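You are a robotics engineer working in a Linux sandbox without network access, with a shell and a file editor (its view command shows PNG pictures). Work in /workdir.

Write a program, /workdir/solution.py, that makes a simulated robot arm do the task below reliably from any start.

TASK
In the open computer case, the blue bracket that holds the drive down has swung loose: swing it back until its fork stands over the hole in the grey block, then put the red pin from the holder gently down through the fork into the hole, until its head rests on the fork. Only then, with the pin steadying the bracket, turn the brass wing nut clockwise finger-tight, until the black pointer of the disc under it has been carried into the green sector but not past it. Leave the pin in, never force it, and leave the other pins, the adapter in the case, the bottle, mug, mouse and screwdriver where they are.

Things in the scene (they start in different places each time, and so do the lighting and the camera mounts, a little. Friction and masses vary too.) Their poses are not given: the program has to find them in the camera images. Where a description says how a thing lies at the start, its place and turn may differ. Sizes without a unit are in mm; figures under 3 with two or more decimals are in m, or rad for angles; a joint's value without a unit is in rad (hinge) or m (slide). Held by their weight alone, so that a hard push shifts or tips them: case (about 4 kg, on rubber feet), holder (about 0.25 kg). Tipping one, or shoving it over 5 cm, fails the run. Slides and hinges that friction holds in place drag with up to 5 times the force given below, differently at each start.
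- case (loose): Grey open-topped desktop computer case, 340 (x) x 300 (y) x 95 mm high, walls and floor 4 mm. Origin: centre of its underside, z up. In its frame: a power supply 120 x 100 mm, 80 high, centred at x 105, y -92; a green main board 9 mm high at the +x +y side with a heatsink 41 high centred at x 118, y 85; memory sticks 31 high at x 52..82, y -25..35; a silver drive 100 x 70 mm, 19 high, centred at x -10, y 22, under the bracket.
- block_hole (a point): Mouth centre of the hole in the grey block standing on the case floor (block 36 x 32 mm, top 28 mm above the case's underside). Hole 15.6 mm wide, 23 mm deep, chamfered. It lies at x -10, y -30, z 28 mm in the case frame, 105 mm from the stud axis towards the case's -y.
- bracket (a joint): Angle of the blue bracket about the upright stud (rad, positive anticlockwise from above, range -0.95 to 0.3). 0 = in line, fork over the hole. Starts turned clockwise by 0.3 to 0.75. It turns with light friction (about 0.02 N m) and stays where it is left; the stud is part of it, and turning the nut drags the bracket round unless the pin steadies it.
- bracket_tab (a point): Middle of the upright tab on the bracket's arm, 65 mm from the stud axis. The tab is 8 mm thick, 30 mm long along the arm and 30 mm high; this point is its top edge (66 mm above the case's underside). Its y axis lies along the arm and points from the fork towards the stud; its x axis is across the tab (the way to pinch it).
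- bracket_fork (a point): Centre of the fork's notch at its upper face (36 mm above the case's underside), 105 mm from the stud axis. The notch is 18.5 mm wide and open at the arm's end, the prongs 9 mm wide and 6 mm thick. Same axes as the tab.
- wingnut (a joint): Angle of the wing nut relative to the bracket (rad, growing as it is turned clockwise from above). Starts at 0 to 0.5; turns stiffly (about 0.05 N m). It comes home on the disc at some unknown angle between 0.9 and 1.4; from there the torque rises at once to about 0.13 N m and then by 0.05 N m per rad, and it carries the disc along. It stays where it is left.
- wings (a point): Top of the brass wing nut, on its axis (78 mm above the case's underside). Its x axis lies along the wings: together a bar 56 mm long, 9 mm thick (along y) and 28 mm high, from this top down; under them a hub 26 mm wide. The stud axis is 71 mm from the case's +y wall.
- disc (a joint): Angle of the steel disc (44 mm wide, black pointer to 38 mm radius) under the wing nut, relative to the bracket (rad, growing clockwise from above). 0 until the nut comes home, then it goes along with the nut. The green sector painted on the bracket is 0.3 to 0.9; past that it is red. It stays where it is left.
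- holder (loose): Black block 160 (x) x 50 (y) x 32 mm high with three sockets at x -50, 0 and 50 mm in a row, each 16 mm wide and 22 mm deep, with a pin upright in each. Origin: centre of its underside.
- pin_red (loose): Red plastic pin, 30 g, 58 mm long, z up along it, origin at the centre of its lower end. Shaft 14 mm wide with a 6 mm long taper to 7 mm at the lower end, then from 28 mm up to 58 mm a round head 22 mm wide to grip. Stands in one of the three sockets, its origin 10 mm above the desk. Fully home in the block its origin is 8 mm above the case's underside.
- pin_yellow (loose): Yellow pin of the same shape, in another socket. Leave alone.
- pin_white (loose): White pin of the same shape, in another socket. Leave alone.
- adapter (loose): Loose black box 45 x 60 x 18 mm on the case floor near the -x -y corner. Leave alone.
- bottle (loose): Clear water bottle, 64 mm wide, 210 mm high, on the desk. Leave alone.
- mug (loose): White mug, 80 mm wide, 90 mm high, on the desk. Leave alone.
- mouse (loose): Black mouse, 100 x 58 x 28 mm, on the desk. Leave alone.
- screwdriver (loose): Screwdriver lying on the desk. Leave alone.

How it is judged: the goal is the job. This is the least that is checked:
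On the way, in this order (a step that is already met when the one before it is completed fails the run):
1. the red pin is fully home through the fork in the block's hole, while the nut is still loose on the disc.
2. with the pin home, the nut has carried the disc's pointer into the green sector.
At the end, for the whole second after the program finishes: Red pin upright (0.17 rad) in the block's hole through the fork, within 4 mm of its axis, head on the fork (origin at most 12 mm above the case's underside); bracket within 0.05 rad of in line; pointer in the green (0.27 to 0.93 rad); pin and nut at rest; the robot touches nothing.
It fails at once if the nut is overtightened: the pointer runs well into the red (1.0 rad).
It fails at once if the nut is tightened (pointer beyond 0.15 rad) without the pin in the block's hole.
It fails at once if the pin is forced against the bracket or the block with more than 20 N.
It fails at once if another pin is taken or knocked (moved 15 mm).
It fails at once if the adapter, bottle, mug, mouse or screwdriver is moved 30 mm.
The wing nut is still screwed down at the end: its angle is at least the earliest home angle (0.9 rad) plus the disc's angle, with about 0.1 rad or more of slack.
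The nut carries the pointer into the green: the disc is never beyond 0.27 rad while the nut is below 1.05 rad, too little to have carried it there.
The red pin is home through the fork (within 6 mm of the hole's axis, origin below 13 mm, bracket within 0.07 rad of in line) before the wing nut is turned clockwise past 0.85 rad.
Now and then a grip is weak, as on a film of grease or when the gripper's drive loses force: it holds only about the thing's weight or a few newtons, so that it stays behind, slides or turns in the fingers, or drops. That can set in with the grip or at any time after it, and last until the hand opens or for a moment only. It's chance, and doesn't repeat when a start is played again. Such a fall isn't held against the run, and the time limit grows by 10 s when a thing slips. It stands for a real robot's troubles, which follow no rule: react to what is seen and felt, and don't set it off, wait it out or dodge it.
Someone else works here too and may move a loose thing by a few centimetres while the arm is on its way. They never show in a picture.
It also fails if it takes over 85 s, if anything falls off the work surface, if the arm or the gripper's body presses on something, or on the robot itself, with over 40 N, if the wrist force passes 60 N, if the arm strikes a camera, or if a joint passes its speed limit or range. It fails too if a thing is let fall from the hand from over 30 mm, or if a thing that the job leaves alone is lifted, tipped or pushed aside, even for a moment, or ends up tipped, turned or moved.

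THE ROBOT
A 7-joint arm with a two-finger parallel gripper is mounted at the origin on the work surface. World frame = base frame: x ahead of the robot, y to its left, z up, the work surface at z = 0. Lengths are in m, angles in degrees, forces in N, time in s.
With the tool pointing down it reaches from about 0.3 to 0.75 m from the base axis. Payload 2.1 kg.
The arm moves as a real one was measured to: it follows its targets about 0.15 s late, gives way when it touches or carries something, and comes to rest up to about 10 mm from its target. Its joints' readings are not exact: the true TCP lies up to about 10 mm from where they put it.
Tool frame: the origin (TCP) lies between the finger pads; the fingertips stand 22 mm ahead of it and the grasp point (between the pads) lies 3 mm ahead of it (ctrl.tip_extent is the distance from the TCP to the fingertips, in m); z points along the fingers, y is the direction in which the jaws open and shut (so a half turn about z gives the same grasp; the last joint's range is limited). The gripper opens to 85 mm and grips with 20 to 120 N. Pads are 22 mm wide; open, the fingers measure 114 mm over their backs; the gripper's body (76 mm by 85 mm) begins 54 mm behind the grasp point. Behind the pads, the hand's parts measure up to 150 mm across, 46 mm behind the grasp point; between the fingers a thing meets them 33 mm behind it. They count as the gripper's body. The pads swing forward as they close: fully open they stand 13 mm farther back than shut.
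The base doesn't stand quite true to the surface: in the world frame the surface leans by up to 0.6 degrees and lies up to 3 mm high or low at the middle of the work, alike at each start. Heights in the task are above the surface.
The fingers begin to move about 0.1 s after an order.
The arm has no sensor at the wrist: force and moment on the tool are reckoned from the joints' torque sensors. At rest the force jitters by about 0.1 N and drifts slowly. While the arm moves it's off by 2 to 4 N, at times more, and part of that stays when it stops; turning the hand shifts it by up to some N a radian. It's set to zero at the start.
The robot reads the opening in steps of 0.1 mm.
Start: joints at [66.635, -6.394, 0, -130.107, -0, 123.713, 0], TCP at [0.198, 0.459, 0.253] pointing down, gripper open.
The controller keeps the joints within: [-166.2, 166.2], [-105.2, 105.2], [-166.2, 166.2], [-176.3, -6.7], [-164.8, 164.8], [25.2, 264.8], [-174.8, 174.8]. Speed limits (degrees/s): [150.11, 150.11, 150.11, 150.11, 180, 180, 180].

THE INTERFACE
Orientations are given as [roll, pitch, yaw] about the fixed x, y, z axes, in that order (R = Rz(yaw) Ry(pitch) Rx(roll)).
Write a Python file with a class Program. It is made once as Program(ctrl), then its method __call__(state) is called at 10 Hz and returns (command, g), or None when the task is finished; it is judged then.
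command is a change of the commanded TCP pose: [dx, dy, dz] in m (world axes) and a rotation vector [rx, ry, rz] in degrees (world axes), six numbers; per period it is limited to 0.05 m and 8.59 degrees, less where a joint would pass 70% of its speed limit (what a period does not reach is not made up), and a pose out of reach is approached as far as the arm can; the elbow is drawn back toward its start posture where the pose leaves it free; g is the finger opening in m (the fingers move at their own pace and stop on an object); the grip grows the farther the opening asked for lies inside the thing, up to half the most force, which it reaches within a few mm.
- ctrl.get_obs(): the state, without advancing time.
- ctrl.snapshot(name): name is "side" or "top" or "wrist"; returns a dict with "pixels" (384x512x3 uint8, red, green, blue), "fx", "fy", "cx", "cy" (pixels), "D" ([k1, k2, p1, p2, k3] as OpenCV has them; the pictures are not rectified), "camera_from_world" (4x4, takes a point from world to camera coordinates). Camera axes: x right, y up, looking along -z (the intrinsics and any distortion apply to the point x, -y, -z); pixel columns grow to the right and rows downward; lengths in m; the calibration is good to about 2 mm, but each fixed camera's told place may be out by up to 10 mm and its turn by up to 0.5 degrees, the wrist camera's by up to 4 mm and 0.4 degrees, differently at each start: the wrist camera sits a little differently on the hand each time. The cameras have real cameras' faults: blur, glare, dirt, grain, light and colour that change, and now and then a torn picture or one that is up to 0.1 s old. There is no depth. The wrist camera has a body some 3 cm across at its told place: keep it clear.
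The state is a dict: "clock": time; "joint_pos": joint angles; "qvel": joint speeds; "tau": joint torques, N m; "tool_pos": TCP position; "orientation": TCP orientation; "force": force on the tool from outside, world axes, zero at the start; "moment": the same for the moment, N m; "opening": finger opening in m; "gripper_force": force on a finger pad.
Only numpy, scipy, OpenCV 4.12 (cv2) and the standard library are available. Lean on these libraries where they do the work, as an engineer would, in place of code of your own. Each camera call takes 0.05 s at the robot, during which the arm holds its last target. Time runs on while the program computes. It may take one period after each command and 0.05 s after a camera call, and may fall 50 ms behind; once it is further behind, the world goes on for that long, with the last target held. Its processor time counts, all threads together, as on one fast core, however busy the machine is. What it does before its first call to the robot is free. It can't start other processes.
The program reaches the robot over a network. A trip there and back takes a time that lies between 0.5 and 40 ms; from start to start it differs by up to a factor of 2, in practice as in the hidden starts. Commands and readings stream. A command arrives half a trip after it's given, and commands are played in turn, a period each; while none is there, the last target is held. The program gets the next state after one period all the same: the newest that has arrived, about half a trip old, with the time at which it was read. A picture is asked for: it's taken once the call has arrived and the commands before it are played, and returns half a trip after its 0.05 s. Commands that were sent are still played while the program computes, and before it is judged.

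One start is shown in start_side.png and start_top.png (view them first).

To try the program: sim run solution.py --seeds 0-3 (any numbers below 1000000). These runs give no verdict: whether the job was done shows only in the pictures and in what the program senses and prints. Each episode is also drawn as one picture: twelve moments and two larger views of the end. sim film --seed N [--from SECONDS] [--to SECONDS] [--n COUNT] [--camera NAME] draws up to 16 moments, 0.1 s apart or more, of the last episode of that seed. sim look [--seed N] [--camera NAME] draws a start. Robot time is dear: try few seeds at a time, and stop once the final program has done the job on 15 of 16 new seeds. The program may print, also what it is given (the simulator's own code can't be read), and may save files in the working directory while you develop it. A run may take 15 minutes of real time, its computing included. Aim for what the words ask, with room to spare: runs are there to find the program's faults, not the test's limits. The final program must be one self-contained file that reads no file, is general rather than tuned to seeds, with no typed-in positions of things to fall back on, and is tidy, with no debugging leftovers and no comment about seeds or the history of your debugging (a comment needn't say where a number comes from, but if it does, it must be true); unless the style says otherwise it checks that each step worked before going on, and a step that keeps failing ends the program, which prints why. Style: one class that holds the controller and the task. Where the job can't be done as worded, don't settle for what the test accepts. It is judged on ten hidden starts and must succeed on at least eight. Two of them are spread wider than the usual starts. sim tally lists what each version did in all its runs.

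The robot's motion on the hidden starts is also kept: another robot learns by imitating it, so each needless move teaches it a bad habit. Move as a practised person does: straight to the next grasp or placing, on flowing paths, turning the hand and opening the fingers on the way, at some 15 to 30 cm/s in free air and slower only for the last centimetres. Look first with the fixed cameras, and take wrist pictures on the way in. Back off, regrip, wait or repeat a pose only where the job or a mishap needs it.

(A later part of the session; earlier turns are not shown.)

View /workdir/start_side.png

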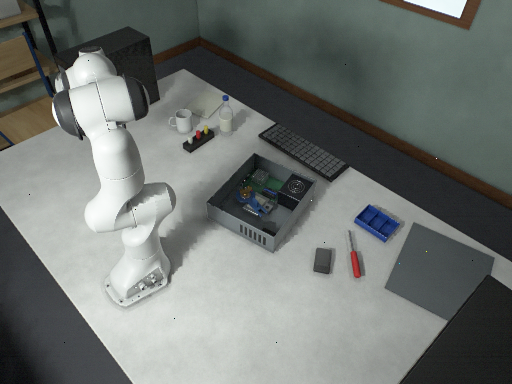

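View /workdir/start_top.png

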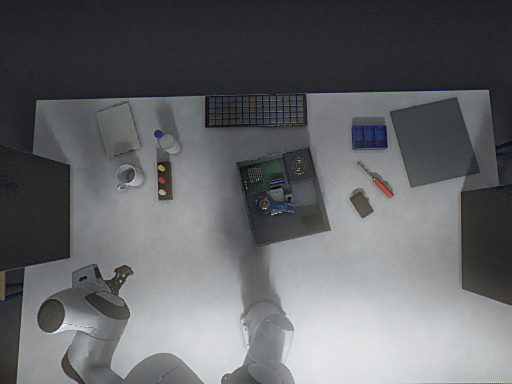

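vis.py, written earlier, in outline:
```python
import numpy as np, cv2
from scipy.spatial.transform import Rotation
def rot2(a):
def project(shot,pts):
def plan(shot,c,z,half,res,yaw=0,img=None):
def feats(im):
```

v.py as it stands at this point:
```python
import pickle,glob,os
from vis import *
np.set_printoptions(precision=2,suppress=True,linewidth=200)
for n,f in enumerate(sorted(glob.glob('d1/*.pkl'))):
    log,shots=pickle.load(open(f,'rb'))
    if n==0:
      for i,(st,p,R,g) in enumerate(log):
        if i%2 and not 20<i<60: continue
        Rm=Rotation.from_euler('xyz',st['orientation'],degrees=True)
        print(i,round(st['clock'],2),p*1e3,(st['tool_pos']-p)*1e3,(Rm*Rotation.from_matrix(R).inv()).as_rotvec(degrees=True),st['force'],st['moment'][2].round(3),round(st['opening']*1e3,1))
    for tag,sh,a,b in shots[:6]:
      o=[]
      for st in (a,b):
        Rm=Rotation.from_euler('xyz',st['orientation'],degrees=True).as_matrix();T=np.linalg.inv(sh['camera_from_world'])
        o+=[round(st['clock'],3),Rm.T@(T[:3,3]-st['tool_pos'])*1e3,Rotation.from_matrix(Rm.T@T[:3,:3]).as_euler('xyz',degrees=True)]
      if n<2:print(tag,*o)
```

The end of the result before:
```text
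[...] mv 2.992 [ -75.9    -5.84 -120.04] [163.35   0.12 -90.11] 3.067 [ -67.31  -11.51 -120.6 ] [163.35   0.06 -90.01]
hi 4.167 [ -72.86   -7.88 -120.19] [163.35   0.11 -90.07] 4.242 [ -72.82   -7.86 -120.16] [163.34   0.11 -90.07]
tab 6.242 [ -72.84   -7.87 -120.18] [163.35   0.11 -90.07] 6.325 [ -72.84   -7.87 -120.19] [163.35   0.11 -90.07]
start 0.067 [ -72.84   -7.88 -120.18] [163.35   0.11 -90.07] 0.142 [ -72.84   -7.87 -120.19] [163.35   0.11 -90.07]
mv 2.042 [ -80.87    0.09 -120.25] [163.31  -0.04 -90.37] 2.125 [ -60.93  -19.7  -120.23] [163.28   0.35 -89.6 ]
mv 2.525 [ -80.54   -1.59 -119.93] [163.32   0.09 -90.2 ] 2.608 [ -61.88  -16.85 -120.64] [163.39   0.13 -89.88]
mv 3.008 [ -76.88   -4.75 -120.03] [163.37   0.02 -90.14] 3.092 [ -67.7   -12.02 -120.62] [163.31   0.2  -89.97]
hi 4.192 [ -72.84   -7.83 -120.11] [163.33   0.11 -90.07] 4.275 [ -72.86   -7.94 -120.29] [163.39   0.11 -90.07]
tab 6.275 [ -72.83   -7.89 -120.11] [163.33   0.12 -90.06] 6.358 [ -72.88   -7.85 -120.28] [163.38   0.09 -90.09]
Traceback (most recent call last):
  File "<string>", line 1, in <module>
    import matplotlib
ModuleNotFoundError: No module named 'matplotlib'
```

```bash
cd /workdir; cat > v.py <<'E'
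import pickle,glob,os
from vis import *
ims=[]
for f in sorted(glob.glob('d0/*.pkl'))[:8]:
    d=pickle.load(open(f,'rb'));sh=d['wrist'];st=d['st'];R=Rotation.from_euler('xyz',st['orientation'],degrees=True).as_matrix()
    im=cv2.resize(((sh['pixels'][...,::-1]/255.)**.6*255).astype(np.uint8),None,fx=3,fy=3,interpolation=cv2.INTER_CUBIC)
    for s in (1,-1):
        P=np.array([[-11,s*50,9],[-11,s*42.7,9],[11,s*42.7,9],[11,s*42.7,-28.5],[-11,s*42.7,-28.5],[-11,s*42.7,9]])*1e-3
        cv2.polylines(im,[((project(sh,P@R.T+st['tool_pos'])+.5)*3).astype(np.int32)],False,(0,0,255))
    ims.append(im[235*3:350*3,60*3:400*3])
cv2.imwrite('pics/z.png',np.vstack([np.hstack(ims[i:i+2]) for i in range(0,8,2)]))
ims=[]
for n,f in enumerate(sorted(glob.glob('d1/*.pkl'))[1:3]):
    log,shots=pickle.load(open(f,'rb'))
    for k in (5,8,9):
        c=shots[8][2]['tool_pos'][:2]+[-.02,-.04]
        ims.append(plan(shots[k][1],c,.036,.1,.0003)[0][::-1,:,::-1])
cv2.imwrite('pics/z1.png',np.vstack([np.hstack(ims[i:i+3]) for i in range(0,6,3)]))
E
python3 v.py
```

View /workdir/pics/z.png

View /workdir/pics/z1.png

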